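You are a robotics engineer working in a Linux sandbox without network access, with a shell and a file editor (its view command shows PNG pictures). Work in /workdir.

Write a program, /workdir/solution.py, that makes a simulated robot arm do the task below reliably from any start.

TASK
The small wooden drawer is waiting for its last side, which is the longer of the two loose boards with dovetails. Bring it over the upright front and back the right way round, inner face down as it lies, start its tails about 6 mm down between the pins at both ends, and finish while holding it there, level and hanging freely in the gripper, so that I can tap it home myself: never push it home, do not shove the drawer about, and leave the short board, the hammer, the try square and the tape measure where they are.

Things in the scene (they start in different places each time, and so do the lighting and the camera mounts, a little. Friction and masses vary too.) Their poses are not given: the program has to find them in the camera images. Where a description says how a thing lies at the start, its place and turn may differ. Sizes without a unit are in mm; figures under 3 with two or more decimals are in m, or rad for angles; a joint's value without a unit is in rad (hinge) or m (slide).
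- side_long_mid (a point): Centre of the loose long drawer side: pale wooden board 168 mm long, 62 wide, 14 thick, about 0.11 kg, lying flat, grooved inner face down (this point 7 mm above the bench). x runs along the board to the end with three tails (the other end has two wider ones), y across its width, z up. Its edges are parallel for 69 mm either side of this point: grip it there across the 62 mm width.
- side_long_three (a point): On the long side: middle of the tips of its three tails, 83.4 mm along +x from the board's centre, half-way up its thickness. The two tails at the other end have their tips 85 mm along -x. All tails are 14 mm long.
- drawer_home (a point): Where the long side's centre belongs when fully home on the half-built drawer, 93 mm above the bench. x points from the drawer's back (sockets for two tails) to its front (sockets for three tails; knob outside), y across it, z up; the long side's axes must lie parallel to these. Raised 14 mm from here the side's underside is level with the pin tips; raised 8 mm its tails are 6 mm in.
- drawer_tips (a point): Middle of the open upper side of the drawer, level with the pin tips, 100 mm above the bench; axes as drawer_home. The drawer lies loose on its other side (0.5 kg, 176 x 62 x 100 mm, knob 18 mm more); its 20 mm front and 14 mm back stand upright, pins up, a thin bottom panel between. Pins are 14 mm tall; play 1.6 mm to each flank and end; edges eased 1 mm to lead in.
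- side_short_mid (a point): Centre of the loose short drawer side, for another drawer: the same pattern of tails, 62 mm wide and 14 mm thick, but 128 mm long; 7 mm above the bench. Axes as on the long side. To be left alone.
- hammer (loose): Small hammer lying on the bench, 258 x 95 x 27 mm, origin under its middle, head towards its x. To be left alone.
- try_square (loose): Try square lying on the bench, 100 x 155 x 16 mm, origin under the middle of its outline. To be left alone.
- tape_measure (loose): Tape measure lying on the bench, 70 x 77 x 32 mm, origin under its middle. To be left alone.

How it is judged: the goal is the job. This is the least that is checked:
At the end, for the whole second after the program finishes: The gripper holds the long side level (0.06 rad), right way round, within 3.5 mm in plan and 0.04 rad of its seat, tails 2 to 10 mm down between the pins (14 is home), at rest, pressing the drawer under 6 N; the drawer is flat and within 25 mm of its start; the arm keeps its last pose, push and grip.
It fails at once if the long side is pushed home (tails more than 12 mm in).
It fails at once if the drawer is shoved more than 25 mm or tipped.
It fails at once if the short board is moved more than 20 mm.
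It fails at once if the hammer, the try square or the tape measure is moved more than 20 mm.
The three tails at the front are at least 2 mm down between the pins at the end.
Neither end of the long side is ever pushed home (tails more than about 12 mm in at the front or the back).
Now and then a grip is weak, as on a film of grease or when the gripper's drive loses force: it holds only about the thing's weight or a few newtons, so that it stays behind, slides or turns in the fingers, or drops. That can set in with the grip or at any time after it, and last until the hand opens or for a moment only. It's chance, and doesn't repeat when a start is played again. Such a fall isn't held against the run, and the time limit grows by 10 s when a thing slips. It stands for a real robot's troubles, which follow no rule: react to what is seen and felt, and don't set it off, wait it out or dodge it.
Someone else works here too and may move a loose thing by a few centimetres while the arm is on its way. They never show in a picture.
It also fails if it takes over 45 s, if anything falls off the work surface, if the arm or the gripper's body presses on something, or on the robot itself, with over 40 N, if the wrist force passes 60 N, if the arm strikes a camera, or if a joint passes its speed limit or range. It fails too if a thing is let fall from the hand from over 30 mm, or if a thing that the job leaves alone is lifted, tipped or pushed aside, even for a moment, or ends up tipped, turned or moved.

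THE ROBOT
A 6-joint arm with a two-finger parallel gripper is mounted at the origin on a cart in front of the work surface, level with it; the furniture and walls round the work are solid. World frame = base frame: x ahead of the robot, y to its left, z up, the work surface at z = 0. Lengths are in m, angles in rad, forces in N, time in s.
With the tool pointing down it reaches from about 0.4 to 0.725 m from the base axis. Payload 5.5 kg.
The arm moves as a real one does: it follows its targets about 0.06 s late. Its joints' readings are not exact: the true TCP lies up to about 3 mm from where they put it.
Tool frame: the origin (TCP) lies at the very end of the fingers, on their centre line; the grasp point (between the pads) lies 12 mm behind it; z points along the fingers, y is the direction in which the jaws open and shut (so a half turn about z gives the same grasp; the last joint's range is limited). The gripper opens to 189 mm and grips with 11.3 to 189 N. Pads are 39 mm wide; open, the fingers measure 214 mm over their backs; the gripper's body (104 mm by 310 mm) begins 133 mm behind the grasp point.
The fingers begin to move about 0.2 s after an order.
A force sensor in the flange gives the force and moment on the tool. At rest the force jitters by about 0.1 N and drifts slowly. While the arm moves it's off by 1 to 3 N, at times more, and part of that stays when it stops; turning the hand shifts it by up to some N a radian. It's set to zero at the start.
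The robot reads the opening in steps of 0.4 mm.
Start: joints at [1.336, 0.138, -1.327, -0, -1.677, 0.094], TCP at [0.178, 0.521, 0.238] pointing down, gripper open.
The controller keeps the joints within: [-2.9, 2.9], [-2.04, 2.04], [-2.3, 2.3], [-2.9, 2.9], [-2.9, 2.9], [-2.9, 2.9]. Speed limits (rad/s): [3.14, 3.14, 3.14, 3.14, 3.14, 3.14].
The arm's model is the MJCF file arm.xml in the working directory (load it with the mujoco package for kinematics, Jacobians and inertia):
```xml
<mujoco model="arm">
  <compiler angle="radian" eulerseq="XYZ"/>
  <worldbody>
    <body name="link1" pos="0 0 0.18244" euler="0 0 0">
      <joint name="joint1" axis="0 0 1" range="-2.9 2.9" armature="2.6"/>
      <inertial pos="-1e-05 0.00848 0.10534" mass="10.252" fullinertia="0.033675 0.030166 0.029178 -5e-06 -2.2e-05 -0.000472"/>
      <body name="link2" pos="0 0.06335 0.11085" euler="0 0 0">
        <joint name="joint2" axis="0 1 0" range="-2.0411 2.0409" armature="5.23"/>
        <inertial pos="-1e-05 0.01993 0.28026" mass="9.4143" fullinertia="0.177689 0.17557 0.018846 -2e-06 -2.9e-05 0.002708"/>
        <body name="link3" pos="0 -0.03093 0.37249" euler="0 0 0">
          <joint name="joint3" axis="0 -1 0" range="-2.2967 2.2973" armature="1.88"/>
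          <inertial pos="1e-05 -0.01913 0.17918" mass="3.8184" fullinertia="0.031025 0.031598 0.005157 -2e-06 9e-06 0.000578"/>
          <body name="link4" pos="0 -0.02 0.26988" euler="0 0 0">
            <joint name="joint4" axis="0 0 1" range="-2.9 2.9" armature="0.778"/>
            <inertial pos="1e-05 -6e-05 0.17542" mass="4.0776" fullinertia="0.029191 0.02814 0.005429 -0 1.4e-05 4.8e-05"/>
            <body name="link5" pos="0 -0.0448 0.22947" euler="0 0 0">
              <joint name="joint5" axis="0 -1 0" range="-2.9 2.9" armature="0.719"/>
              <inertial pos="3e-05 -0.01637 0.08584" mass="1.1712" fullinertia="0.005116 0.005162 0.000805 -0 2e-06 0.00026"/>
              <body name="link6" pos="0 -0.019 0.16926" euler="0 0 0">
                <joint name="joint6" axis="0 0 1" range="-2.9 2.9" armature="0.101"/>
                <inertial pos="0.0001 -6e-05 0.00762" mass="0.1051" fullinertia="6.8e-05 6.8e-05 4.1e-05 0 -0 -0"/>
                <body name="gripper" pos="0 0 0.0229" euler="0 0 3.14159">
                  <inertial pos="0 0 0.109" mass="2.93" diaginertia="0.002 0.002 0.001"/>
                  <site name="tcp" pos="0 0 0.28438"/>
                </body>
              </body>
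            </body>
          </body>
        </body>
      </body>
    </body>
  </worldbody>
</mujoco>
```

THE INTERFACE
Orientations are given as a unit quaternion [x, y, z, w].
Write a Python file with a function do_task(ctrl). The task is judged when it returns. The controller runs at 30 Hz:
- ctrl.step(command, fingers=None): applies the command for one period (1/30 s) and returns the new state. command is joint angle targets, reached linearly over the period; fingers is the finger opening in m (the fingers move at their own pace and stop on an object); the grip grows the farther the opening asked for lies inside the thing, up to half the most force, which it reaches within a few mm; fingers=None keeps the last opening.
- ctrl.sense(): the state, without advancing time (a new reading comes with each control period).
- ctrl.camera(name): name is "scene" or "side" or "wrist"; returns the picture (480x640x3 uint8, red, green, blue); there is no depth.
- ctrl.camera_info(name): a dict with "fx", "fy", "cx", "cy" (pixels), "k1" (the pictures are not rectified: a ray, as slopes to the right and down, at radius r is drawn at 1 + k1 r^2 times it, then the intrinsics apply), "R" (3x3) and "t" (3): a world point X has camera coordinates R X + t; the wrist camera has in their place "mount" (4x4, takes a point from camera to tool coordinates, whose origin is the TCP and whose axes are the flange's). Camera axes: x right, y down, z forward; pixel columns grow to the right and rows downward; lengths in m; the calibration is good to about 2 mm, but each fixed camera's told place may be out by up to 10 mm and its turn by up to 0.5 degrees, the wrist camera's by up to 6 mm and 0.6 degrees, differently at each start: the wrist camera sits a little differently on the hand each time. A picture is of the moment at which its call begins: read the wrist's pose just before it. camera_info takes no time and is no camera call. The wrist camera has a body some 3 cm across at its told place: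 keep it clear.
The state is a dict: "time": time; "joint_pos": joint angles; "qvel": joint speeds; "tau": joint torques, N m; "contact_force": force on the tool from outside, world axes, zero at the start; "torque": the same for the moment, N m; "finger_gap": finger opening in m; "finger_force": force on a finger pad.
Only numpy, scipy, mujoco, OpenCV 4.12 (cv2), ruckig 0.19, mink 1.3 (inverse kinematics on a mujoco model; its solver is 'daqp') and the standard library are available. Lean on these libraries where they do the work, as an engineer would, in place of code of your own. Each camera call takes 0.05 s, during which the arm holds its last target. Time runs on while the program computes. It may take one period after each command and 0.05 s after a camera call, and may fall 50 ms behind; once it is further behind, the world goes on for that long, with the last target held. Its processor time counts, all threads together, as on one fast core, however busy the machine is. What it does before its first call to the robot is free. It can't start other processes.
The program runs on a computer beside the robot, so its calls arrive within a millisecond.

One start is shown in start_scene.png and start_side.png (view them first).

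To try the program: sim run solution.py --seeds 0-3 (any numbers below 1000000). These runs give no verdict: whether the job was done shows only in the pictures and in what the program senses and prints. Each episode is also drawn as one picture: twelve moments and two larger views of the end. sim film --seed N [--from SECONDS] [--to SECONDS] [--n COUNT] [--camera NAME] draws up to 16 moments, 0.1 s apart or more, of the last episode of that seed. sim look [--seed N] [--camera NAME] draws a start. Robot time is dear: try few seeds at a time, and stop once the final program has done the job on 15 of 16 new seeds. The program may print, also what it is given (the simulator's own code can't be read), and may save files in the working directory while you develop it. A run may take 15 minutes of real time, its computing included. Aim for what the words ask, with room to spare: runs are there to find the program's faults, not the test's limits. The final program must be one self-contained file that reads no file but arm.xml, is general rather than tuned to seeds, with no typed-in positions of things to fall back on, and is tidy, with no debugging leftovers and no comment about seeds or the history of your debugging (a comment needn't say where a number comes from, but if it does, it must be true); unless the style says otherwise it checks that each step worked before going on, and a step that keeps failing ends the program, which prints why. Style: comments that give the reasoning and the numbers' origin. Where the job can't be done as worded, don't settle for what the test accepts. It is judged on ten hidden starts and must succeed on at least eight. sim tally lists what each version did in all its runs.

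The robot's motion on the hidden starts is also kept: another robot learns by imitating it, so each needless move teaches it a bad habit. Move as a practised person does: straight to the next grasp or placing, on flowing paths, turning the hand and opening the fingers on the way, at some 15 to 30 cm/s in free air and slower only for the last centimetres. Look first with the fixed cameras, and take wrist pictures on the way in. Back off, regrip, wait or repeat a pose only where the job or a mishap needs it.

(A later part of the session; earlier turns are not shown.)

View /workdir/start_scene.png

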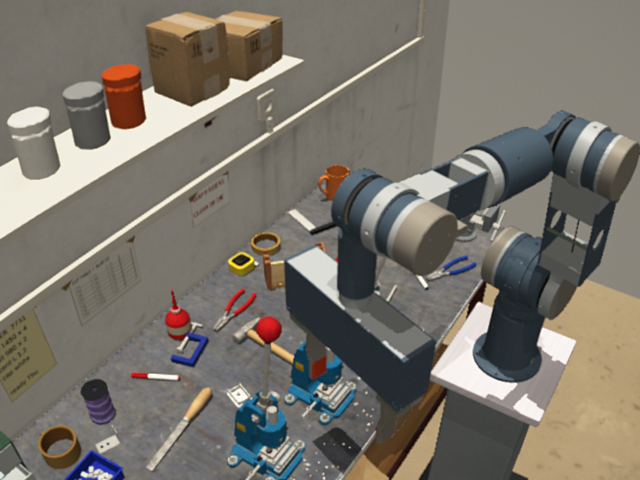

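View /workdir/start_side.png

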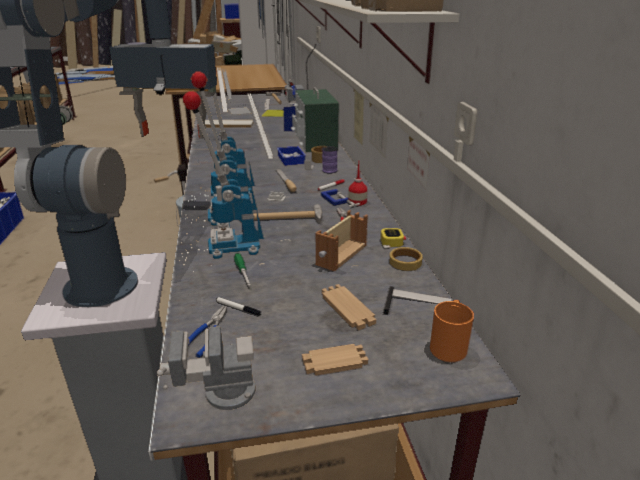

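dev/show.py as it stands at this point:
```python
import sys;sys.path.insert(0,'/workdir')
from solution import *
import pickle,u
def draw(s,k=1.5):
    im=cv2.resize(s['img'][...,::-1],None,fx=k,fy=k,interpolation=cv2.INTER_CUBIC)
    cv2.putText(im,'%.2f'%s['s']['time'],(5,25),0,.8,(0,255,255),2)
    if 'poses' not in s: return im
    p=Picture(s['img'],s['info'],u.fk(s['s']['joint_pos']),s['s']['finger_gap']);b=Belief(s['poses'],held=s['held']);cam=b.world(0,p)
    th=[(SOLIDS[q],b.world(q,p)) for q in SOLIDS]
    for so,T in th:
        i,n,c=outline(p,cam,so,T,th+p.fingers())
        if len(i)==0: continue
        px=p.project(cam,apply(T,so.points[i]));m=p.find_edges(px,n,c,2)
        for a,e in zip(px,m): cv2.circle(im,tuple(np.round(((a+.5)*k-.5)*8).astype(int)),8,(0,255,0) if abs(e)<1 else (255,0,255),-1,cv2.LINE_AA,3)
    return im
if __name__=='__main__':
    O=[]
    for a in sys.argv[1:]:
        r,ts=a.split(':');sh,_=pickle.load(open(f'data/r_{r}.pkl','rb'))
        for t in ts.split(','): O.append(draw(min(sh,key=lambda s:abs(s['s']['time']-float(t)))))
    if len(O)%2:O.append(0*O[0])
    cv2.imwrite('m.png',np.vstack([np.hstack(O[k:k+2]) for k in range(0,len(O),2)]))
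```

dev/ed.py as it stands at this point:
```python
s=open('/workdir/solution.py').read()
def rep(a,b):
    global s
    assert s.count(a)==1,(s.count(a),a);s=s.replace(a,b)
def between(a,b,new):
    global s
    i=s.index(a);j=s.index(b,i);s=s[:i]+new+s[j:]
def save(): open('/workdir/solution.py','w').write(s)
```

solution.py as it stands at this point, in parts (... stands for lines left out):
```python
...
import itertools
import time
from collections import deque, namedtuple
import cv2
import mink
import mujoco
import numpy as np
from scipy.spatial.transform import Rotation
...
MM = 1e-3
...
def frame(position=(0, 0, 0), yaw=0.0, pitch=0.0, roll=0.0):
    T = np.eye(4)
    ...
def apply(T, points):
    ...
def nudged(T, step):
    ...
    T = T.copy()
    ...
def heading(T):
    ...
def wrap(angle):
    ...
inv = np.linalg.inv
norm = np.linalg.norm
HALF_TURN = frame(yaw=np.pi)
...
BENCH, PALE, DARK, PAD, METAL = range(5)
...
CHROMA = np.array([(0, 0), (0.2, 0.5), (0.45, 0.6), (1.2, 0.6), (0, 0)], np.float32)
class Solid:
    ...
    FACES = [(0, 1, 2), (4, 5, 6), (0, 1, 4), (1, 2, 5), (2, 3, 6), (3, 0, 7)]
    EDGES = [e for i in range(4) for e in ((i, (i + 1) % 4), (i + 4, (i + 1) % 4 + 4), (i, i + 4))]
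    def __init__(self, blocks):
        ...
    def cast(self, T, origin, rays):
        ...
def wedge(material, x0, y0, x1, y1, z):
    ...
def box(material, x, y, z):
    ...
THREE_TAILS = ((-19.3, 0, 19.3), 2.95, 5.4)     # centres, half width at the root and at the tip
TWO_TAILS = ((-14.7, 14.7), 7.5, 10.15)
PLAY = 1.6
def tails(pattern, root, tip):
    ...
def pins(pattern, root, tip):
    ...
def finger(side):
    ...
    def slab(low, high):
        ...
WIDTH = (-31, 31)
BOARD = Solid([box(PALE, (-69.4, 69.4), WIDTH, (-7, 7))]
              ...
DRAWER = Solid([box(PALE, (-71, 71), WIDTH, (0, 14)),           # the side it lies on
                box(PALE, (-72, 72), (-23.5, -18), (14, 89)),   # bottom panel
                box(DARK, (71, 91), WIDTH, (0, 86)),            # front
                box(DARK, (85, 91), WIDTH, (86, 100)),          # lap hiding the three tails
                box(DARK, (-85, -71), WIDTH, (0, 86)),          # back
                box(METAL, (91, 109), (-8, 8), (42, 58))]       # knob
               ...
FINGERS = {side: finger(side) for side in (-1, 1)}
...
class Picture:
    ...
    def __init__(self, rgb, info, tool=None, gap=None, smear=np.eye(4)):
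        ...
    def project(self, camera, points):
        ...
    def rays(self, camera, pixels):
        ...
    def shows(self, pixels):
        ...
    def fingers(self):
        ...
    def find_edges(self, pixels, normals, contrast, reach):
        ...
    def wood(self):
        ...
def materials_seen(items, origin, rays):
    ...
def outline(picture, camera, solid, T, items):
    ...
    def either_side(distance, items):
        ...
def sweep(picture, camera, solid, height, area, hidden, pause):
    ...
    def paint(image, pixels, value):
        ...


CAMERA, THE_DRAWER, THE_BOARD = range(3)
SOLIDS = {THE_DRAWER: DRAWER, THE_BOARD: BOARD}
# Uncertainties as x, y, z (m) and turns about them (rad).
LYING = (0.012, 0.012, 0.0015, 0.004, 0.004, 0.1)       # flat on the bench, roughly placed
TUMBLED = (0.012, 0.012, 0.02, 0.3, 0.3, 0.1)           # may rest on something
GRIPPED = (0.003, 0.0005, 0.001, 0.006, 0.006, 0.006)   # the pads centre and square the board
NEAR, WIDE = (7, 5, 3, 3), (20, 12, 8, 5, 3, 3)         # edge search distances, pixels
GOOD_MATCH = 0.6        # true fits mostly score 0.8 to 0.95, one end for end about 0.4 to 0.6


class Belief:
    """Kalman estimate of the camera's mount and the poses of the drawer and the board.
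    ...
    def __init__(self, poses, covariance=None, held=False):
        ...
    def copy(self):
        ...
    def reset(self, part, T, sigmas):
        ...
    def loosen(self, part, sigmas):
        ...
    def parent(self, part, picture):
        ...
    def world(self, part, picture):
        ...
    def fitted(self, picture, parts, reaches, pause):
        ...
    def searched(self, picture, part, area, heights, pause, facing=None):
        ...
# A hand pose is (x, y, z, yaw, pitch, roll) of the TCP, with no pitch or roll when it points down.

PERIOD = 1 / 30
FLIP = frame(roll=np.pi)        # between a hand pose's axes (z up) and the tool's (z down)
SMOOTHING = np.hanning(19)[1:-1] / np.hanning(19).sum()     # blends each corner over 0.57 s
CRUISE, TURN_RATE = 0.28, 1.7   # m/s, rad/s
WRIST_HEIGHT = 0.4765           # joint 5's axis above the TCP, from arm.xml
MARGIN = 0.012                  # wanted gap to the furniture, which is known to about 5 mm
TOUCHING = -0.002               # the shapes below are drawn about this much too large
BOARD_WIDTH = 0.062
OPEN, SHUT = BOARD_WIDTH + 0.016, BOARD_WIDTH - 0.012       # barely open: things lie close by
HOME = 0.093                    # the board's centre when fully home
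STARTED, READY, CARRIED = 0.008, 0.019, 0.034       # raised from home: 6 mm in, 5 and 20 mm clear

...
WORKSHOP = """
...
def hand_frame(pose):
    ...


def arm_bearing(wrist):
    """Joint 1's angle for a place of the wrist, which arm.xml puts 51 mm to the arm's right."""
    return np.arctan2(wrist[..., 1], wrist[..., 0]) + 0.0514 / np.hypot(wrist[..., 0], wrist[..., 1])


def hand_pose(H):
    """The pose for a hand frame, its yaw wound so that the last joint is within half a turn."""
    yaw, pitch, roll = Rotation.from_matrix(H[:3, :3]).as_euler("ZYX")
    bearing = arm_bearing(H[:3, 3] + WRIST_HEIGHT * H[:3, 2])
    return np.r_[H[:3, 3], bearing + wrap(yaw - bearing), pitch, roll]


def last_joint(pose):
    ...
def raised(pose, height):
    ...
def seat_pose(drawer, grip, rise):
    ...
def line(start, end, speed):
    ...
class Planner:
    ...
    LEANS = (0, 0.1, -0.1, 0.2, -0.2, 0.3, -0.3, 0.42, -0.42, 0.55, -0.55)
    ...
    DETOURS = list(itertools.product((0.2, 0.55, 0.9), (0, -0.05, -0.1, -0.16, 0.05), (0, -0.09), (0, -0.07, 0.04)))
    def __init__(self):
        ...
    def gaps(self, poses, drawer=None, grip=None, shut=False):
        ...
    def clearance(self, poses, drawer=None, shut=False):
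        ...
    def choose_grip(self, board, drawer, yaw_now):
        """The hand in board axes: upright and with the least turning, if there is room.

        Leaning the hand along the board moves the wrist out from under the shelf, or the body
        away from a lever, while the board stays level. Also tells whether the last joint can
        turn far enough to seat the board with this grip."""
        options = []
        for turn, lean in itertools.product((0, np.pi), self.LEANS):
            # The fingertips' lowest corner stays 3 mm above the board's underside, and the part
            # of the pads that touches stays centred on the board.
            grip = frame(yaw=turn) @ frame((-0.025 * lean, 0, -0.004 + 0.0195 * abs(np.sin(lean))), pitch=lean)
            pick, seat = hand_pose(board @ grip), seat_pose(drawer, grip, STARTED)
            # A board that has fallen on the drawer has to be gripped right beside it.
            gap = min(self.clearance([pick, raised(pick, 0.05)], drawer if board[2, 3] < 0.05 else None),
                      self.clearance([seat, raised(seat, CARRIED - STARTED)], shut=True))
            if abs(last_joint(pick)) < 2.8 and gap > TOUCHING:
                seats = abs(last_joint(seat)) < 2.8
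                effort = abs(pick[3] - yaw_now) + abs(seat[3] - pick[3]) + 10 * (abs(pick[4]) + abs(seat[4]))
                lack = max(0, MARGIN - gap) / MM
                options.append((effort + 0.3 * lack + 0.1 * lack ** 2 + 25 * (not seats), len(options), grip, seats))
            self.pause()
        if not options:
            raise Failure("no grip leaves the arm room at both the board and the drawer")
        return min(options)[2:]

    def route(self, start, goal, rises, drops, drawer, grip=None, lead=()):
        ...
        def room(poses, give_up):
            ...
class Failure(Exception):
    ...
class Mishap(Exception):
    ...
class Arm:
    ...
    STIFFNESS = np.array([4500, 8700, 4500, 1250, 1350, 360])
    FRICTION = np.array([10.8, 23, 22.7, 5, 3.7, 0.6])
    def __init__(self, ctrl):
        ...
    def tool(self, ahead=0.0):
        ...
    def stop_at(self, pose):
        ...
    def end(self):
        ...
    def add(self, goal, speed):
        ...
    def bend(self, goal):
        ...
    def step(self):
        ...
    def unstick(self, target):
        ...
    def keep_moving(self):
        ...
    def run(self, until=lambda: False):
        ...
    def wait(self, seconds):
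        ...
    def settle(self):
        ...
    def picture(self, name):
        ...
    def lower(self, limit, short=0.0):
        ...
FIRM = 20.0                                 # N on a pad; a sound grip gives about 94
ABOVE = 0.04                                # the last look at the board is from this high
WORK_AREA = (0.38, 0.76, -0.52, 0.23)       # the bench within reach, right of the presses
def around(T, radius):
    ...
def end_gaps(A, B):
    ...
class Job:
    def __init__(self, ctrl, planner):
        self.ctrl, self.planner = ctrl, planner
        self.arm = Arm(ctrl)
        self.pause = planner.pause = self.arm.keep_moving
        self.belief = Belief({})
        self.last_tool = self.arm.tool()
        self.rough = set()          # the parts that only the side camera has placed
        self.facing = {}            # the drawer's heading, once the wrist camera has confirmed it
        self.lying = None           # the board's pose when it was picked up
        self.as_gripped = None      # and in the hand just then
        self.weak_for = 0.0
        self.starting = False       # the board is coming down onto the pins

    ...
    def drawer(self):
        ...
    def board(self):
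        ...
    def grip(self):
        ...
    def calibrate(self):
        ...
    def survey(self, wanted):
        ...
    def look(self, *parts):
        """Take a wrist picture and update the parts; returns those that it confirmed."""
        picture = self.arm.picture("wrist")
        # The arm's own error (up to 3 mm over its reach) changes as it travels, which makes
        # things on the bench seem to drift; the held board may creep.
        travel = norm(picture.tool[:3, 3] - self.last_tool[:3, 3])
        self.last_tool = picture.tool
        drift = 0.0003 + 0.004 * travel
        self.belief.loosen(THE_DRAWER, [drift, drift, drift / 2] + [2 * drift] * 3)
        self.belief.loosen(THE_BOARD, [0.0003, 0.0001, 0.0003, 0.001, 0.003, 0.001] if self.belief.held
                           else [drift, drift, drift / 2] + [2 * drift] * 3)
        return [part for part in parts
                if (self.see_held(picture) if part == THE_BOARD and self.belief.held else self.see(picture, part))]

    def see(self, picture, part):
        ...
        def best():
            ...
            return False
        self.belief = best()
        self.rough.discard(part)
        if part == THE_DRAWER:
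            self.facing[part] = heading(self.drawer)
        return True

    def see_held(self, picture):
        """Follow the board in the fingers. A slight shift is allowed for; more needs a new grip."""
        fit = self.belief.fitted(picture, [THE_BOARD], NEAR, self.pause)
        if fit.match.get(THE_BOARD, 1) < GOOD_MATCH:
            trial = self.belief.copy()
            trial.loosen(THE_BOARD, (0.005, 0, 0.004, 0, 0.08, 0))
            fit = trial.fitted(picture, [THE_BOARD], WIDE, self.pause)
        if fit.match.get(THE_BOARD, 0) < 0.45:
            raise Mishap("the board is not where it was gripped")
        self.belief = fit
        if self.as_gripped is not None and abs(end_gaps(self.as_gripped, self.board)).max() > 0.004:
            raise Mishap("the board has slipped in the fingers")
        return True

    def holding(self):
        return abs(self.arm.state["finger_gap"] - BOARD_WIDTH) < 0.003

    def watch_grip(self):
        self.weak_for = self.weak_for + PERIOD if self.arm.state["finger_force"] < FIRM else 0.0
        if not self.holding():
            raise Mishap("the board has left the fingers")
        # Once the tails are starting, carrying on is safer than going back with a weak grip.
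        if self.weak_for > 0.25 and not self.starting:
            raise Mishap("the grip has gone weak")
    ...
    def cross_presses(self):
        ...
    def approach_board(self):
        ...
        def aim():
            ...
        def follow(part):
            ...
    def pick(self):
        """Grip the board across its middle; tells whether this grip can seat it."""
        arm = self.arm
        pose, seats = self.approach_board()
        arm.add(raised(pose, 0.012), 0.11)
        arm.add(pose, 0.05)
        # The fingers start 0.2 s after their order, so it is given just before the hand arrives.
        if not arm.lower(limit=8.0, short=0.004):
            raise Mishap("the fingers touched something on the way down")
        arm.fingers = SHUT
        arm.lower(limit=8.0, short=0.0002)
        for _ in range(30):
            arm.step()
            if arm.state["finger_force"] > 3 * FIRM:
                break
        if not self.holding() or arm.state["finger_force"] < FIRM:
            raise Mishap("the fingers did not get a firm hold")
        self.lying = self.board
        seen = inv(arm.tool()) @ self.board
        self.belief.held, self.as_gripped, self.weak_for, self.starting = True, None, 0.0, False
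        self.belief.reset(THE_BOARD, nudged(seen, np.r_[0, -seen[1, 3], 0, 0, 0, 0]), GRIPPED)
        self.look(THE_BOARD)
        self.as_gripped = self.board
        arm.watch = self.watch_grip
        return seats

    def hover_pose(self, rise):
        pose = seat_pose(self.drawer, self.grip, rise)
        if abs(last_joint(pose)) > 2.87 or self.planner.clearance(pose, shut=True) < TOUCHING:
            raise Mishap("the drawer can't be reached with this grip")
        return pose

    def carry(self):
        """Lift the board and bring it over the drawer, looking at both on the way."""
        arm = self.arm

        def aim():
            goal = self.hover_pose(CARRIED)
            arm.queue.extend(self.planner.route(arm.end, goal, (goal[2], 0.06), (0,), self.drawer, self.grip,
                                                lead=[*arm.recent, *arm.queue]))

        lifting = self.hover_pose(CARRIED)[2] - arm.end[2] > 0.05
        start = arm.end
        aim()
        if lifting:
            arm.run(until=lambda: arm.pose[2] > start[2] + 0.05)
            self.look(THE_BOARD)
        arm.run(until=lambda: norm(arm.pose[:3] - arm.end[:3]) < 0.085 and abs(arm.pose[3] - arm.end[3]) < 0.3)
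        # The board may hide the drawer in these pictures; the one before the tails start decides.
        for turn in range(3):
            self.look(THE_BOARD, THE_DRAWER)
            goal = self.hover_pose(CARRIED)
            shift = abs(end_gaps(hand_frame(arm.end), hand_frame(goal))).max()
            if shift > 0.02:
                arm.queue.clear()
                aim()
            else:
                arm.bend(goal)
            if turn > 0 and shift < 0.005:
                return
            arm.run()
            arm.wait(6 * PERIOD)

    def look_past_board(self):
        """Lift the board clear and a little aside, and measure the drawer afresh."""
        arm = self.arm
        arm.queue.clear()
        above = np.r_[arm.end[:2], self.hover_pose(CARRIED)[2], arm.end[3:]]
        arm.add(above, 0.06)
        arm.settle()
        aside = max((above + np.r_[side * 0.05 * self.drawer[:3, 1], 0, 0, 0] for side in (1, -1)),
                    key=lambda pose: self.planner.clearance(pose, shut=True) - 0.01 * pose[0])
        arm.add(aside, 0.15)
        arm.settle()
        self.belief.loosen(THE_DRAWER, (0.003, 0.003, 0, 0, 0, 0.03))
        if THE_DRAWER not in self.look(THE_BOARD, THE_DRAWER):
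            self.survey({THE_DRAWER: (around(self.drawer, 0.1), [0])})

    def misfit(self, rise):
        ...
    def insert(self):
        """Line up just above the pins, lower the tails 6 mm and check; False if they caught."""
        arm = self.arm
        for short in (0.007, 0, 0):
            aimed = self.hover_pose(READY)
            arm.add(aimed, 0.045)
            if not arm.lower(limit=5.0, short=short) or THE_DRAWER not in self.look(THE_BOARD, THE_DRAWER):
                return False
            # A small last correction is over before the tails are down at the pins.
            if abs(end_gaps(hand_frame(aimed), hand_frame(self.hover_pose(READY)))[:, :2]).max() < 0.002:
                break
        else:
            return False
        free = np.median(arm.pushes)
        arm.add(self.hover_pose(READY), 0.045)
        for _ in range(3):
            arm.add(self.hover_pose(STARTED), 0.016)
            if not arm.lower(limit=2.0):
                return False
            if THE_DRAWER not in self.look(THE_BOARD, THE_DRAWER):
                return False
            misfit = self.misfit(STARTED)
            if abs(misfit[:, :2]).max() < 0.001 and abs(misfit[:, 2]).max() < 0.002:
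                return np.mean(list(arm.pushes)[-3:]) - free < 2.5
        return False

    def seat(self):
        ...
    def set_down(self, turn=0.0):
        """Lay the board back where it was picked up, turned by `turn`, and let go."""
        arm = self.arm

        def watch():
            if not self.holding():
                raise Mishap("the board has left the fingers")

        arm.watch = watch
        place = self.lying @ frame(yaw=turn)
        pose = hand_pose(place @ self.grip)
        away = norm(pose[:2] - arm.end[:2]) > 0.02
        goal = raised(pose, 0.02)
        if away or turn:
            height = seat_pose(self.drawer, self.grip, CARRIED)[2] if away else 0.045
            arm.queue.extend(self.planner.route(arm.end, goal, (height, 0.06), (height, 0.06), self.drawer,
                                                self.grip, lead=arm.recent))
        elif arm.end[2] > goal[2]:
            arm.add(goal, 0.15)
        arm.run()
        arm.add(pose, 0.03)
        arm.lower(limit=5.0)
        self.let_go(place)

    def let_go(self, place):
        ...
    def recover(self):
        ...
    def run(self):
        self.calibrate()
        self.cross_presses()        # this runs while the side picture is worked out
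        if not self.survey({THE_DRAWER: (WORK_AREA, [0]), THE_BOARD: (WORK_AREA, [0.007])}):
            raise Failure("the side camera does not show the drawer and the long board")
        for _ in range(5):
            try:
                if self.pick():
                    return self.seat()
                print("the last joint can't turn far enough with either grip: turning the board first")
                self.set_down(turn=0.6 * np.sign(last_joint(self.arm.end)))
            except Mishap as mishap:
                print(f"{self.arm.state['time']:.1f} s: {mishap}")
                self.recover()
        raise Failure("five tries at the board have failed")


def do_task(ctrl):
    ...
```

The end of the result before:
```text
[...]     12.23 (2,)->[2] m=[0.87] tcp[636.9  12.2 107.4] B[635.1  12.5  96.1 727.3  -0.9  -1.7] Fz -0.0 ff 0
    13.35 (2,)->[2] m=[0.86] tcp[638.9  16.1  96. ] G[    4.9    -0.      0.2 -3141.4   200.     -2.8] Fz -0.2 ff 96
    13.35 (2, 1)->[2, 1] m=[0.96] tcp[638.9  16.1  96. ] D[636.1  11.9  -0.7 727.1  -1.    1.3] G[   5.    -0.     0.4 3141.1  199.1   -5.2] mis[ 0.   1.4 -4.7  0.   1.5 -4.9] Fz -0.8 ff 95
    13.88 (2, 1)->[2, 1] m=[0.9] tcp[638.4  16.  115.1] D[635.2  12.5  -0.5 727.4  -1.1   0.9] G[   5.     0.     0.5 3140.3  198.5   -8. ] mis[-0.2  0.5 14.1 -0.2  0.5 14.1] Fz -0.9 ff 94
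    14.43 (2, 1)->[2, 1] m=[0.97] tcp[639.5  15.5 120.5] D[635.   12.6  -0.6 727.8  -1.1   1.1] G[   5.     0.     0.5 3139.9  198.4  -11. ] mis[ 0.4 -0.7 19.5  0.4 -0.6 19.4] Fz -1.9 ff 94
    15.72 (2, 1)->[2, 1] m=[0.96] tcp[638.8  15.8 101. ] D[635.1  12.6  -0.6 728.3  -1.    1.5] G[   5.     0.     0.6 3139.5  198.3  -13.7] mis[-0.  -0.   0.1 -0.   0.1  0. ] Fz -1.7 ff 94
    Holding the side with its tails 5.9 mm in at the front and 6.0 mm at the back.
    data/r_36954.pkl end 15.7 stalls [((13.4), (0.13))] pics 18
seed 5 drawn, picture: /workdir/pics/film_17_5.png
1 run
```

```bash
cd /workdir; cat > dev/a.py <<'E'
from show import *
np.set_printoptions(precision=1,suppress=True,linewidth=200);nop=lambda:None
for r in sys.argv[1:]:
  sh,log=pickle.load(open(f'data/r_{r}.pkl','rb'));M=[s for s in sh if s.get('held')][0]['poses'][0];print(r)
  for s in sh:
    if not s.get('held'):continue
    p=Picture(s['img'],s['info'],u.fk(s['s']['joint_pos']),s['s']['finger_gap']);b=Belief({**s['poses'],0:M},held=True);b.reset(2,b.poses[2],(.005,.005,.01,.002,.05,.01))
    f=b.fitted(p,[2],NEAR,nop);G=inv(f.poses[2])@FLIP;print(round(s['s']['time'],2),round(f.match[2],2),G[:3,3]*1e3,Rotation.from_matrix(G[:3,:3]).as_euler('ZYX')*1e3,(s['poses'][0]-M)[:3,3]*1e3,round(s['s']['finger_gap']*1e3,1))
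E
python dev/a.py 97026 85554 36954 04778; python dev/show.py 97026:5.92,10.7 36954:13.35,15.72
```

View /workdir/m.png

```text
97026
5.92 0.95 [-0.  -0.  -4.3] [ 0.3 13.7 -0.9] [0. 0. 0.] 61.7
6.6 0.95 [-0.  -0.1 -4.3] [ 0.6 11.7 -1.6] [ 0.1 -0.1  0. ] 61.7
8.45 0.95 [-0.   0.   0.8] [-0.2  1.2 -1.7] [ 0.  -0.  -0.2] 61.3
8.87 0.96 [ 0.  -0.   1.3] [ 0.1  4.2 -2.5] [-0.1 -0.  -0.3] 61.3
9.42 0.95 [-0.1  0.   0.9] [-0.4  0.  -3.5] [-0.3  0.  -0.4] 61.3
10.7 0.95 [-0.   0.   0.9] [-0.5  5.1 -4.1] [-0.3  0.  -0.5] 61.3
85554
6.72 0.95 [ 0.2 -0.  -4. ] [-0.4  3.1 -2.6] [0. 0. 0.] 61.7
7.27 0.91 [ 0.2 -0.  -3.9] [-0.3  5.2 -4. ] [ 0.  -0.1  0. ] 61.7
8.85 0.89 [ 0.2  0.  -4. ] [-0.7  6.  -4.5] [ 0.1 -0.4 -0. ] 61.7
9.2 0.93 [ 0.2  0.  -4. ] [-0.9  3.8 -5.3] [ 0.1 -0.4  0. ] 61.7
9.75 0.93 [ 0.3  0.  -3.7] [-0.8  1.8 -5.4] [ 0.1 -0.5  0. ] 61.7
11.03 0.91 [ 0.3  0.  -3.7] [-0.9  2.5 -5.4] [ 0.1 -0.5  0. ] 61.7
36954
6.22 0.94 [ 1.9  0.  -2.3] [3140.4   85.1   -1.4] [0. 0. 0.] 61.7
6.77 0.95 [ 1.9  0.  -2.1] [3140.4   88.2   -2.3] [-0.1 -0.1 -0. ] 61.3
9.35 0.95 [ 1.8 -0.  -1.7] [3140.8   91.6   -3.1] [-0.1 -0.1 -0.1] 61.7
9.8 0.92 [ 1.8 -0.  -1.3] [3140.8   98.8   -3.4] [-0.  -0.1 -0.1] 61.7
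Traceback (most recent call last):
  File "/workdir/dev/a.py", line 8, in <module>
    f=b.fitted(p,[2],NEAR,nop);G=inv(f.poses[2])@FLIP;print(round(s['s']['time'],2),round(f.match[2],2),G[:3,3]*1e3,Rotation.from_matrix(G[:3,:3]).as_euler('ZYX')*1e3,(s['poses'][0]-M)[:3,3]*1e3,round(s['s']['finger_gap']*1e3,1))
                                                                                          ~~~~~~~^^^
KeyError: 2
```

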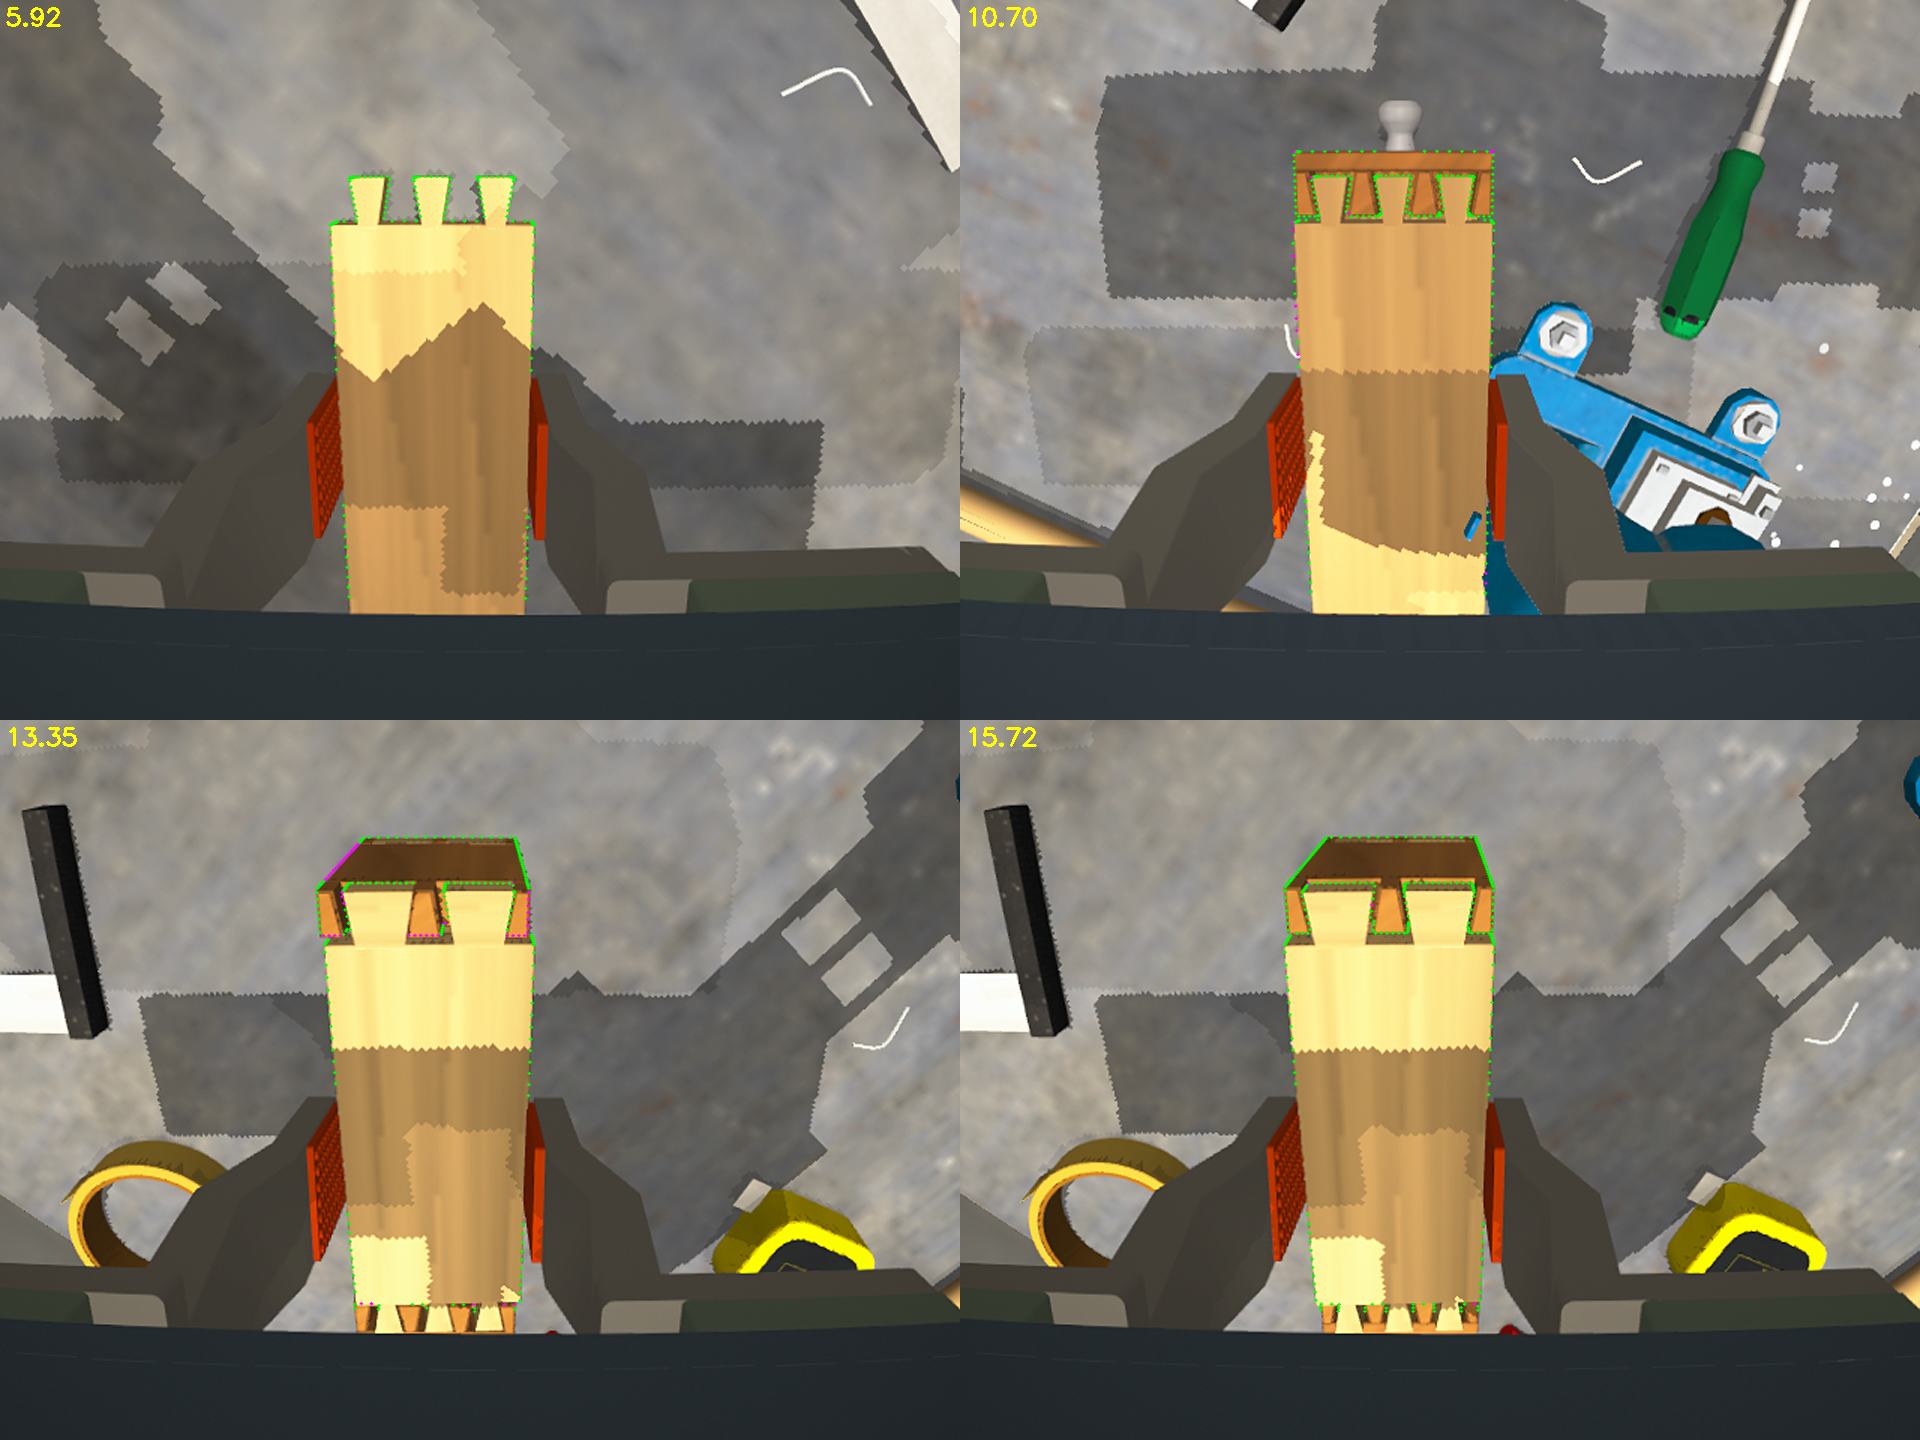

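```bash
cd /workdir/dev; python - <<'E'
from ed import *
between("    def see_held(self","    def holding",'''    def see_held(self, picture):
        """Follow the board in the fingers. A slight slip is allowed for; more needs a new grip."""
        # Between the pads it can only slide down or along, or tip. Left free to do so, a fit is
        # good to about 1.5 mm at the ends, so anything beyond that is a real slip.
        loose = self.belief.copy()
        loose.loosen(THE_BOARD, (0.005, 0, 0.008, 0, 0.08, 0))
        fit = loose.fitted(picture, [THE_BOARD], NEAR, self.pause)
        if fit.match.get(THE_BOARD, 0) < GOOD_MATCH:
            fit = max(fit, loose.fitted(picture, [THE_BOARD], WIDE, self.pause), key=lambda f: f.match.get(THE_BOARD, 0))
        if fit.match.get(THE_BOARD, 0) < 0.45:      # lenient: other wood may lie behind its ends
            raise Mishap("the board is not where it was gripped")
        self.slipping = abs(end_gaps(self.board, fit.poses[THE_BOARD])).max() > 0.002
        self.belief = fit if self.slipping else self.belief.fitted(picture, [THE_BOARD], NEAR[2:], self.pause)
        # The pads start out covering 11 mm of the board's edge.
        if self.as_gripped is not None and abs(end_gaps(self.as_gripped, self.board)).max() > 0.006:
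            raise Mishap("the board has slipped in the fingers")
        return True

''')
rep("good to about 1.5 mm at the ends, so anything beyond that is a real slip.","good to about 1.5 mm at the ends, so a change of over 2 mm is a real slip.")
rep("[0.0003, 0.0001, 0.0003, 0.001, 0.003, 0.001] if self.belief.held","[0.0003, 0.00005, 0.0005, 0, 0.002, 0.0003] if self.belief.held")
rep("GRIPPED = (0.003, 0.0005, 0.001, 0.006, 0.006, 0.006) ","GRIPPED = (0.003, 0.0005, 0.001, 0.002, 0.005, 0.003) ")
rep('''        self.lying = self.board
        seen = inv(arm.tool()) @ self.board
''','''        if self.board[2, 3] < 0.01 or self.lying is None:
            self.lying = self.board
        x, _, z, yaw, pitch, _ = euler_pose(inv(self.board) @ arm.tool() @ FLIP)
        squared = frame((x, 0, z), np.pi * round(yaw / np.pi), pitch)
''')
rep("nudged(seen, np.r_[0, -seen[1, 3], 0, 0, 0, 0])","FLIP @ inv(squared)")
rep('''def hand_pose(H):''','''def euler_pose(T):
    return np.r_[T[:3, 3], Rotation.from_matrix(T[:3, :3]).as_euler("ZYX")]


def hand_pose(H):''')
rep('''    yaw, pitch, roll = Rotation.from_matrix(H[:3, :3]).as_euler("ZYX")
    bearing = arm_bearing(H[:3, 3] + WRIST_HEIGHT * H[:3, 2])
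    return np.r_[H[:3, 3], bearing + wrap(yaw - bearing), pitch, roll]''','''    pose, bearing = euler_pose(H), arm_bearing(H[:3, 3] + WRIST_HEIGHT * H[:3, 2])
    pose[3] = bearing + wrap(pose[3] - bearing)
    return pose''')
rep("        self.lying = None           # the board's pose when it was picked up\n        self.as_gripped = None      # and in the hand just then\n","        self.lying = None           # where the board last lay flat on the bench\n        self.as_gripped = None      # its pose in the hand when the fingers closed\n        self.slipping = False       # it moved in the hand between the last two pictures\n")
rep('''            if abs(misfit[:, :2]).max() < 0.001 and abs(misfit[:, 2]).max() < 0.002:
                return np.mean(list(arm.pushes)[-3:]) - free < 2.5
        return False
''','''            if not self.slipping and abs(misfit[:, :2]).max() < 0.001 and abs(misfit[:, 2]).max() < 0.0015:
                return np.mean(list(arm.pushes)[-3:]) - free < 2.5
        if self.slipping:
            raise Mishap("the board keeps sliding in the fingers")
        return False
''')
rep('''            if not arm.lower(limit=2.0):
                return False
''','''            if not arm.lower(limit=2.0):
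                return False
            arm.wait(2 * PERIOD)
''')
rep('''    def carry(self):
        """Lift''','''    def lift_off_drawer(self):
        """If the board is low over the drawer, take it straight up before it goes anywhere else."""
        arm = self.arm
        board, height = arm.tool() @ self.board, seat_pose(self.drawer, self.grip, CARRIED)[2]
        if board[2, 3] > 0.05 and norm(board[:2, 3] - self.drawer[:2, 3]) < 0.03 and arm.end[2] < height - 0.002:
            arm.add(np.r_[arm.end[:2], height, arm.end[3:]], 0.06)
            arm.settle()

    def carry(self):
        """Lift''')
rep("norm(board[:2, 3] - self.drawer[:2, 3]) < 0.03 and","norm(board[:2, 3] - self.drawer[:2, 3]) < 0.1 and")
rep('''        lifting = self.hover_pose(CARRIED)[2] - arm.end[2] > 0.05
        start = arm.end
        aim()
        if lifting:
''','''        self.lift_off_drawer()
        start = arm.end
        aim()
        if arm.end[2] - start[2] > 0.06:
''')
between("        arm.queue.clear()\n        above = np.r_","        aside = max(","        arm.queue.clear()\n        self.lift_off_drawer()\n")
rep("(above + np.r_[side","(arm.end + np.r_[side")
rep('''        place = self.lying @ frame(yaw=turn)
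''','''        self.lift_off_drawer()
        place = self.lying @ frame(yaw=turn)
''')
rep('"""Lay the board back where it was picked up, turned','"""Lay the board back where it lay on the bench, turned')
rep("abs(last_joint(pick)) < 2.8 and","abs(last_joint(pick)) < LAST_JOINT and")
rep("seats = abs(last_joint(seat)) < 2.8","seats = abs(last_joint(seat)) < LAST_JOINT")
rep("abs(last_joint(pose)) > 2.87","abs(last_joint(pose)) > LAST_JOINT + 0.04")
rep("MARGIN = 0.012 ","LAST_JOINT = 2.83               # the most that is planned for a joint that ends at 2.9 rad\nMARGIN = 0.012 ")
rep('''                self.set_down(turn=0.6 * np.sign(last_joint(self.arm.end)))''','''                # Just so far that the grip half a turn from this one comes within range.
                angle = last_joint(self.arm.end)
                self.set_down(turn=-np.sign(angle) * max(0.15, np.pi - LAST_JOINT + 0.1 - abs(angle)))''')
save()
E
cd ..; sed -n '/^class Job/,$p' solution.py; awk 'length>120{print FILENAME": "FNR": "length}' solution.py
```

```text
class Job:
    def __init__(self, ctrl, planner):
        self.ctrl, self.planner = ctrl, planner
        self.arm = Arm(ctrl)
        self.pause = planner.pause = self.arm.keep_moving
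        self.belief = Belief({})
        self.last_tool = self.arm.tool()
        self.rough = set()          # the parts that only the side camera has placed
        self.facing = {}            # the drawer's heading, once the wrist camera has confirmed it
        self.lying = None           # where the board last lay flat on the bench
        self.as_gripped = None      # its pose in the hand when the fingers closed
        self.slipping = False       # it moved in the hand between the last two pictures
        self.weak_for = 0.0
        self.starting = False       # the board is coming down onto the pins

    @property
    def drawer(self):
        return self.belief.poses[THE_DRAWER]

    @property
    def board(self):
        return self.belief.poses[THE_BOARD]

    @property
    def grip(self):
        """The hand in board axes, as last seen."""
        return inv(self.board) @ FLIP

    # ---- seeing

    def calibrate(self):
        """Correct the wrist camera's told mount by where it sees the red pads."""
        self.belief.reset(CAMERA, self.ctrl.camera_info("wrist")["mount"], [0.0035] * 3 + [0.006] * 3)
        fit = self.belief.fitted(self.arm.picture("wrist"), [], WIDE, self.pause)
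        if fit.match.get(None, 0) > GOOD_MATCH:
            self.belief = fit
            self.belief.loosen(CAMERA, [0.0007] * 3 + [0.002] * 3)

    def survey(self, wanted):
        """Place things roughly with the side camera; `wanted` maps parts to (area, heights)."""
        info, picture = self.ctrl.camera_info("side"), self.arm.picture("side")
        view = np.eye(4)
        view[:3, :3], view[:3, 3] = info["R"], info["t"]
        side = Belief({CAMERA: inv(view)}, held=self.belief.held)
        if THE_DRAWER in self.belief.poses:
            side.poses[THE_DRAWER] = self.drawer
        if side.held:
            side.poses[THE_BOARD] = self.arm.tool() @ self.board
        for part, (area, heights) in wanted.items():
            side = side.searched(picture, part, area, heights, self.pause, self.facing.get(part))
            if side.match.get(part, 0) < 0.4:
                return False
            self.belief.reset(part, side.poses[part], LYING)
            self.rough.add(part)
        return True

    def look(self, *parts):
        """Take a wrist picture and update the parts; returns those that it confirmed."""
        picture = self.arm.picture("wrist")
        # The arm's own error (up to 3 mm over its reach) changes as it travels, which makes
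        # things on the bench seem to drift; the held board may creep.
        travel = norm(picture.tool[:3, 3] - self.last_tool[:3, 3])
        self.last_tool = picture.tool
        drift = 0.0003 + 0.004 * travel
        self.belief.loosen(THE_DRAWER, [drift, drift, drift / 2] + [2 * drift] * 3)
        self.belief.loosen(THE_BOARD, [0.0003, 0.00005, 0.0005, 0, 0.002, 0.0003] if self.belief.held
                           else [drift, drift, drift / 2] + [2 * drift] * 3)
        return [part for part in parts
                if (self.see_held(picture) if part == THE_BOARD and self.belief.held else self.see(picture, part))]

    def see(self, picture, part):
        """Track a lying thing, or find it again if it is not where it was."""
        before = self.belief.poses[part]
        fit = self.belief.fitted(picture, [part], WIDE if part in self.rough else NEAR, self.pause)
        if part not in fit.match:
            return False
        options = [fit]
        if part not in self.facing and (part in self.rough or fit.match[part] < GOOD_MATCH):
            # The side camera can mistake which way round a thing lies.
            trial = self.belief.copy()
            trial.reset(part, fit.poses[part] @ HALF_TURN, LYING)
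            options.append(trial.fitted(picture, [part], NEAR, self.pause))

        def best():
            return max(options, key=lambda option: option.match.get(part, 0))

        if best().match[part] < GOOD_MATCH:         # someone may have moved it
            options.append(self.belief.searched(picture, part, around(before, 0.08), [before[2, 3]],
                                                self.pause, self.facing.get(part)))
        if best().match[part] < GOOD_MATCH and part == THE_BOARD:       # or it fell and lies askew
            for guess, pitch in itertools.product((np.eye(4), HALF_TURN), (0, 0.3, -0.3)):
                trial = self.belief.copy()
                trial.reset(part, options[-1].poses[part] @ guess @ frame(pitch=pitch), TUMBLED)
                options.append(trial.fitted(picture, [part], WIDE, self.pause))
        if best().match[part] < GOOD_MATCH:
            return False
        self.belief = best()
        self.rough.discard(part)
        if part == THE_DRAWER:
            self.facing[part] = heading(self.drawer)
        return True

    def see_held(self, picture):
        """Follow the board in the fingers. A slight slip is allowed for; more needs a new grip."""
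        # Between the pads it can only slide down or along, or tip. Left free to do so, a fit is
        # good to about 1.5 mm at the ends, so a change of over 2 mm is a real slip.
        loose = self.belief.copy()
        loose.loosen(THE_BOARD, (0.005, 0, 0.008, 0, 0.08, 0))
        fit = loose.fitted(picture, [THE_BOARD], NEAR, self.pause)
        if fit.match.get(THE_BOARD, 0) < GOOD_MATCH:
            fit = max(fit, loose.fitted(picture, [THE_BOARD], WIDE, self.pause), key=lambda f: f.match.get(THE_BOARD, 0))
        if fit.match.get(THE_BOARD, 0) < 0.45:      # lenient: other wood may lie behind its ends
            raise Mishap("the board is not where it was gripped")
        self.slipping = abs(end_gaps(self.board, fit.poses[THE_BOARD])).max() > 0.002
        self.belief = fit if self.slipping else self.belief.fitted(picture, [THE_BOARD], NEAR[2:], self.pause)
        # The pads start out covering 11 mm of the board's edge.
        if self.as_gripped is not None and abs(end_gaps(self.as_gripped, self.board)).max() > 0.006:
            raise Mishap("the board has slipped in the fingers")
        return True

    def holding(self):
        return abs(self.arm.state["finger_gap"] - BOARD_WIDTH) < 0.003

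    def watch_grip(self):
        self.weak_for = self.weak_for + PERIOD if self.arm.state["finger_force"] < FIRM else 0.0
        if not self.holding():
            raise Mishap("the board has left the fingers")
        # Once the tails are starting, carrying on is safer than going back with a weak grip.
        if self.weak_for > 0.25 and not self.starting:
            raise Mishap("the grip has gone weak")

    # ---- steps

    def cross_presses(self):
        """Up from between the press levers and over their knobs, 0.465 m high, to the open bench."""
        arm = self.arm
        arm.fingers = OPEN
        arm.add(np.r_[arm.end[:2] - (0, 0.025), 0.49, arm.end[3:]], CRUISE)
        arm.add(np.r_[0.35, 0.29, 0.49, arm.end[3:]], CRUISE)

    def approach_board(self):
        """Fly to just above the board, correcting by wrist pictures on the way in."""
        arm = self.arm
        yaw_at_first, grip, seats = arm.end[3], None, None

        def aim():
            nonlocal grip, seats
            under_way = grip is not None
            grip, seats = self.planner.choose_grip(self.board, self.drawer, yaw_at_first)
            goal = raised(hand_pose(self.board @ grip), ABOVE)
            if under_way and abs(end_gaps(hand_frame(arm.end), hand_frame(goal))).max() < 0.02:
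                return arm.bend(goal)
            if under_way:
                arm.queue = deque(itertools.islice(arm.queue, 4))
            far = norm(goal[:2] - arm.end[:2]) > 0.08
            rises, drops = ((0.13, 0.06), (goal[2] + 0.07, 0)) if far else ((0, 0.13), (0, 0.13))
            arm.queue.extend(self.planner.route(arm.end, goal, rises, drops, self.drawer,
                                                lead=[*arm.recent, *arm.queue]))

        def follow(part):
            seen = self.look(part)
            aim()
            return seen

        aim()
        if arm.pose[1] > 0.3:       # on the way from the start the camera passes over the drawer
            arm.run(until=lambda: arm.pose[1] < self.drawer[1, 3] + 0.03)
            follow(THE_DRAWER)
        arm.run(until=lambda: norm(arm.pose[:3] - arm.end[:3]) < 0.17)
        follow(THE_BOARD)
        for _ in range(4):
            arm.run()
            arm.wait(2 * PERIOD)
            aimed = arm.end
            if not follow(THE_BOARD):
                arm.settle()
                if not self.survey({THE_BOARD: (around(self.board, 0.12), [self.board[2, 3]])}):
                    break
                aim()
            elif norm(arm.end - aimed) < 0.02 and norm(arm.end[:2] - aimed[:2]) < 0.004:
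                return hand_pose(self.board @ grip), seats
        raise Mishap("the long board is not to be seen under the hand")

    def pick(self):
        """Grip the board across its middle; tells whether this grip can seat it."""
        arm = self.arm
        pose, seats = self.approach_board()
        arm.add(raised(pose, 0.012), 0.11)
        arm.add(pose, 0.05)
        # The fingers start 0.2 s after their order, so it is given just before the hand arrives.
        if not arm.lower(limit=8.0, short=0.004):
            raise Mishap("the fingers touched something on the way down")
        arm.fingers = SHUT
        arm.lower(limit=8.0, short=0.0002)
        for _ in range(30):
            arm.step()
            if arm.state["finger_force"] > 3 * FIRM:
                break
        if not self.holding() or arm.state["finger_force"] < FIRM:
            raise Mishap("the fingers did not get a firm hold")
        if self.board[2, 3] < 0.01 or self.lying is None:
            self.lying = self.board
        x, _, z, yaw, pitch, _ = euler_pose(inv(self.board) @ arm.tool() @ FLIP)
        squared = frame((x, 0, z), np.pi * round(yaw / np.pi), pitch)
        self.belief.held, self.as_gripped, self.weak_for, self.starting = True, None, 0.0, False
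        self.belief.reset(THE_BOARD, FLIP @ inv(squared), GRIPPED)
        self.look(THE_BOARD)
        self.as_gripped = self.board
        arm.watch = self.watch_grip
        return seats

    def hover_pose(self, rise):
        pose = seat_pose(self.drawer, self.grip, rise)
        if abs(last_joint(pose)) > LAST_JOINT + 0.04 or self.planner.clearance(pose, shut=True) < TOUCHING:
            raise Mishap("the drawer can't be reached with this grip")
        return pose

    def lift_off_drawer(self):
        """If the board is low over the drawer, take it straight up before it goes anywhere else."""
        arm = self.arm
        board, height = arm.tool() @ self.board, seat_pose(self.drawer, self.grip, CARRIED)[2]
        if board[2, 3] > 0.05 and norm(board[:2, 3] - self.drawer[:2, 3]) < 0.1 and arm.end[2] < height - 0.002:
            arm.add(np.r_[arm.end[:2], height, arm.end[3:]], 0.06)
            arm.settle()

    def carry(self):
        """Lift the board and bring it over the drawer, looking at both on the way."""
        arm = self.arm

        def aim():
            goal = self.hover_pose(CARRIED)
            arm.queue.extend(self.planner.route(arm.end, goal, (goal[2], 0.06), (0,), self.drawer, self.grip,
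                                                lead=[*arm.recent, *arm.queue]))

        self.lift_off_drawer()
        start = arm.end
        aim()
        if arm.end[2] - start[2] > 0.06:
            arm.run(until=lambda: arm.pose[2] > start[2] + 0.05)
            self.look(THE_BOARD)
        arm.run(until=lambda: norm(arm.pose[:3] - arm.end[:3]) < 0.085 and abs(arm.pose[3] - arm.end[3]) < 0.3)
        # The board may hide the drawer in these pictures; the one before the tails start decides.
        for turn in range(3):
            self.look(THE_BOARD, THE_DRAWER)
            goal = self.hover_pose(CARRIED)
            shift = abs(end_gaps(hand_frame(arm.end), hand_frame(goal))).max()
            if shift > 0.02:
                arm.queue.clear()
                aim()
            else:
                arm.bend(goal)
            if turn > 0 and shift < 0.005:
                return
            arm.run()
            arm.wait(6 * PERIOD)

    def look_past_board(self):
        """Lift the board clear and a little aside, and measure the drawer afresh."""
        arm = self.arm
        arm.queue.clear()
        self.lift_off_drawer()
        aside = max((arm.end + np.r_[side * 0.05 * self.drawer[:3, 1], 0, 0, 0] for side in (1, -1)),
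                    key=lambda pose: self.planner.clearance(pose, shut=True) - 0.01 * pose[0])
        arm.add(aside, 0.15)
        arm.settle()
        self.belief.loosen(THE_DRAWER, (0.003, 0.003, 0, 0, 0, 0.03))
        if THE_DRAWER not in self.look(THE_BOARD, THE_DRAWER):
            self.survey({THE_DRAWER: (around(self.drawer, 0.1), [0])})

    def misfit(self, rise):
        """The board's ends relative to where they belong, in drawer axes."""
        return end_gaps(self.drawer @ frame((0, 0, HOME + rise)), self.arm.tool() @ self.board)

    def insert(self):
        """Line up just above the pins, lower the tails 6 mm and check; False if they caught."""
        arm = self.arm
        for short in (0.007, 0, 0):
            aimed = self.hover_pose(READY)
            arm.add(aimed, 0.045)
            if not arm.lower(limit=5.0, short=short) or THE_DRAWER not in self.look(THE_BOARD, THE_DRAWER):
                return False
            # A small last correction is over before the tails are down at the pins.
            if abs(end_gaps(hand_frame(aimed), hand_frame(self.hover_pose(READY)))[:, :2]).max() < 0.002:
                break
        else:
            return False
        free = np.median(arm.pushes)
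        arm.add(self.hover_pose(READY), 0.045)
        for _ in range(3):
            arm.add(self.hover_pose(STARTED), 0.016)
            if not arm.lower(limit=2.0):
                return False
            arm.wait(2 * PERIOD)
            if THE_DRAWER not in self.look(THE_BOARD, THE_DRAWER):
                return False
            misfit = self.misfit(STARTED)
            if not self.slipping and abs(misfit[:, :2]).max() < 0.001 and abs(misfit[:, 2]).max() < 0.0015:
                return np.mean(list(arm.pushes)[-3:]) - free < 2.5
        if self.slipping:
            raise Mishap("the board keeps sliding in the fingers")
        return False

    def seat(self):
        for _ in range(3):
            self.starting = False
            self.carry()
            self.starting = True
            if self.insert():
                return
            print("the tails did not start freely: lifting them out for another look")
            self.look_past_board()
        raise Failure("the tails would not start between the pins")

    def set_down(self, turn=0.0):
        """Lay the board back where it lay on the bench, turned by `turn`, and let go."""
        arm = self.arm

        def watch():
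            if not self.holding():
                raise Mishap("the board has left the fingers")

        arm.watch = watch
        self.lift_off_drawer()
        place = self.lying @ frame(yaw=turn)
        pose = hand_pose(place @ self.grip)
        away = norm(pose[:2] - arm.end[:2]) > 0.02
        goal = raised(pose, 0.02)
        if away or turn:
            height = seat_pose(self.drawer, self.grip, CARRIED)[2] if away else 0.045
            arm.queue.extend(self.planner.route(arm.end, goal, (height, 0.06), (height, 0.06), self.drawer,
                                                self.grip, lead=arm.recent))
        elif arm.end[2] > goal[2]:
            arm.add(goal, 0.15)
        arm.run()
        arm.add(pose, 0.03)
        arm.lower(limit=5.0)
        self.let_go(place)

    def let_go(self, place):
        """Open, and rise a little to see the board, which is thought to lie at `place`."""
        arm = self.arm
        arm.watch, arm.fingers = None, OPEN
        self.belief.held = False
        self.belief.reset(THE_BOARD, place, LYING)
        self.rough.add(THE_BOARD)
        arm.settle()
        arm.wait(0.4)
        arm.add(np.r_[arm.end[:2], max(arm.end[2], place[2, 3] + ABOVE), arm.end[3:]], 0.15)

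    def recover(self):
        """After a mishap, get back to an open hand and a board whose place is known."""
        arm = self.arm
        arm.watch = None
        arm.queue.clear()
        if self.belief.held and self.holding():
            try:
                return self.set_down()
            except Mishap as mishap:
                print(mishap)
                arm.queue.clear()
        last = arm.tool() @ self.board if self.belief.held else self.board
        on_bench = frame((*last[:2, 3], 0.007), heading(last))
        fell = self.belief.held and last[2, 3] > 0.03
        self.let_go(on_bench if self.belief.held else last)
        if fell:
            arm.settle()
            heights = [0.007] + [HOME + 0.01] * bool(norm(last[:2, 3] - self.drawer[:2, 3]) < 0.15)
            self.belief.reset(THE_DRAWER, self.drawer, (0.002, 0.002, 0.001, 0.003, 0.003, 0.02))
            fit = self.belief.searched(arm.picture("wrist"), THE_BOARD, around(last, 0.15), heights, self.pause)
            if fit.match.get(THE_BOARD, 0) > GOOD_MATCH:
                self.belief = fit
            else:
                self.survey({THE_BOARD: (around(last, 0.2), heights)})

    def run(self):
        self.calibrate()
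        self.cross_presses()        # this runs while the side picture is worked out
        if not self.survey({THE_DRAWER: (WORK_AREA, [0]), THE_BOARD: (WORK_AREA, [0.007])}):
            raise Failure("the side camera does not show the drawer and the long board")
        for _ in range(5):
            try:
                if self.pick():
                    return self.seat()
                print("the last joint can't turn far enough with either grip: turning the board first")
                # Just so far that the grip half a turn from this one comes within range.
                angle = last_joint(self.arm.end)
                self.set_down(turn=-np.sign(angle) * max(0.15, np.pi - LAST_JOINT + 0.1 - abs(angle)))
            except Mishap as mishap:
                print(f"{self.arm.state['time']:.1f} s: {mishap}")
                self.recover()
        raise Failure("five tries at the board have failed")


def do_task(ctrl):
    job = Job(ctrl, Planner())
    try:
        job.run()
    except Failure as failure:
        job.arm.watch = None
        job.arm.queue.clear()
        job.arm.settle()
        print(f"Giving up: {failure}.")
    else:
        depth = 6 - job.misfit(STARTED)[:, 2] / MM
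        print(f"Holding the side with its tails {depth[0]:.1f} mm in at the front and {depth[1]:.1f} mm at the back.")
solution.py: 615: 124
solution.py: 622: 121
solution.py: 910: 121
```

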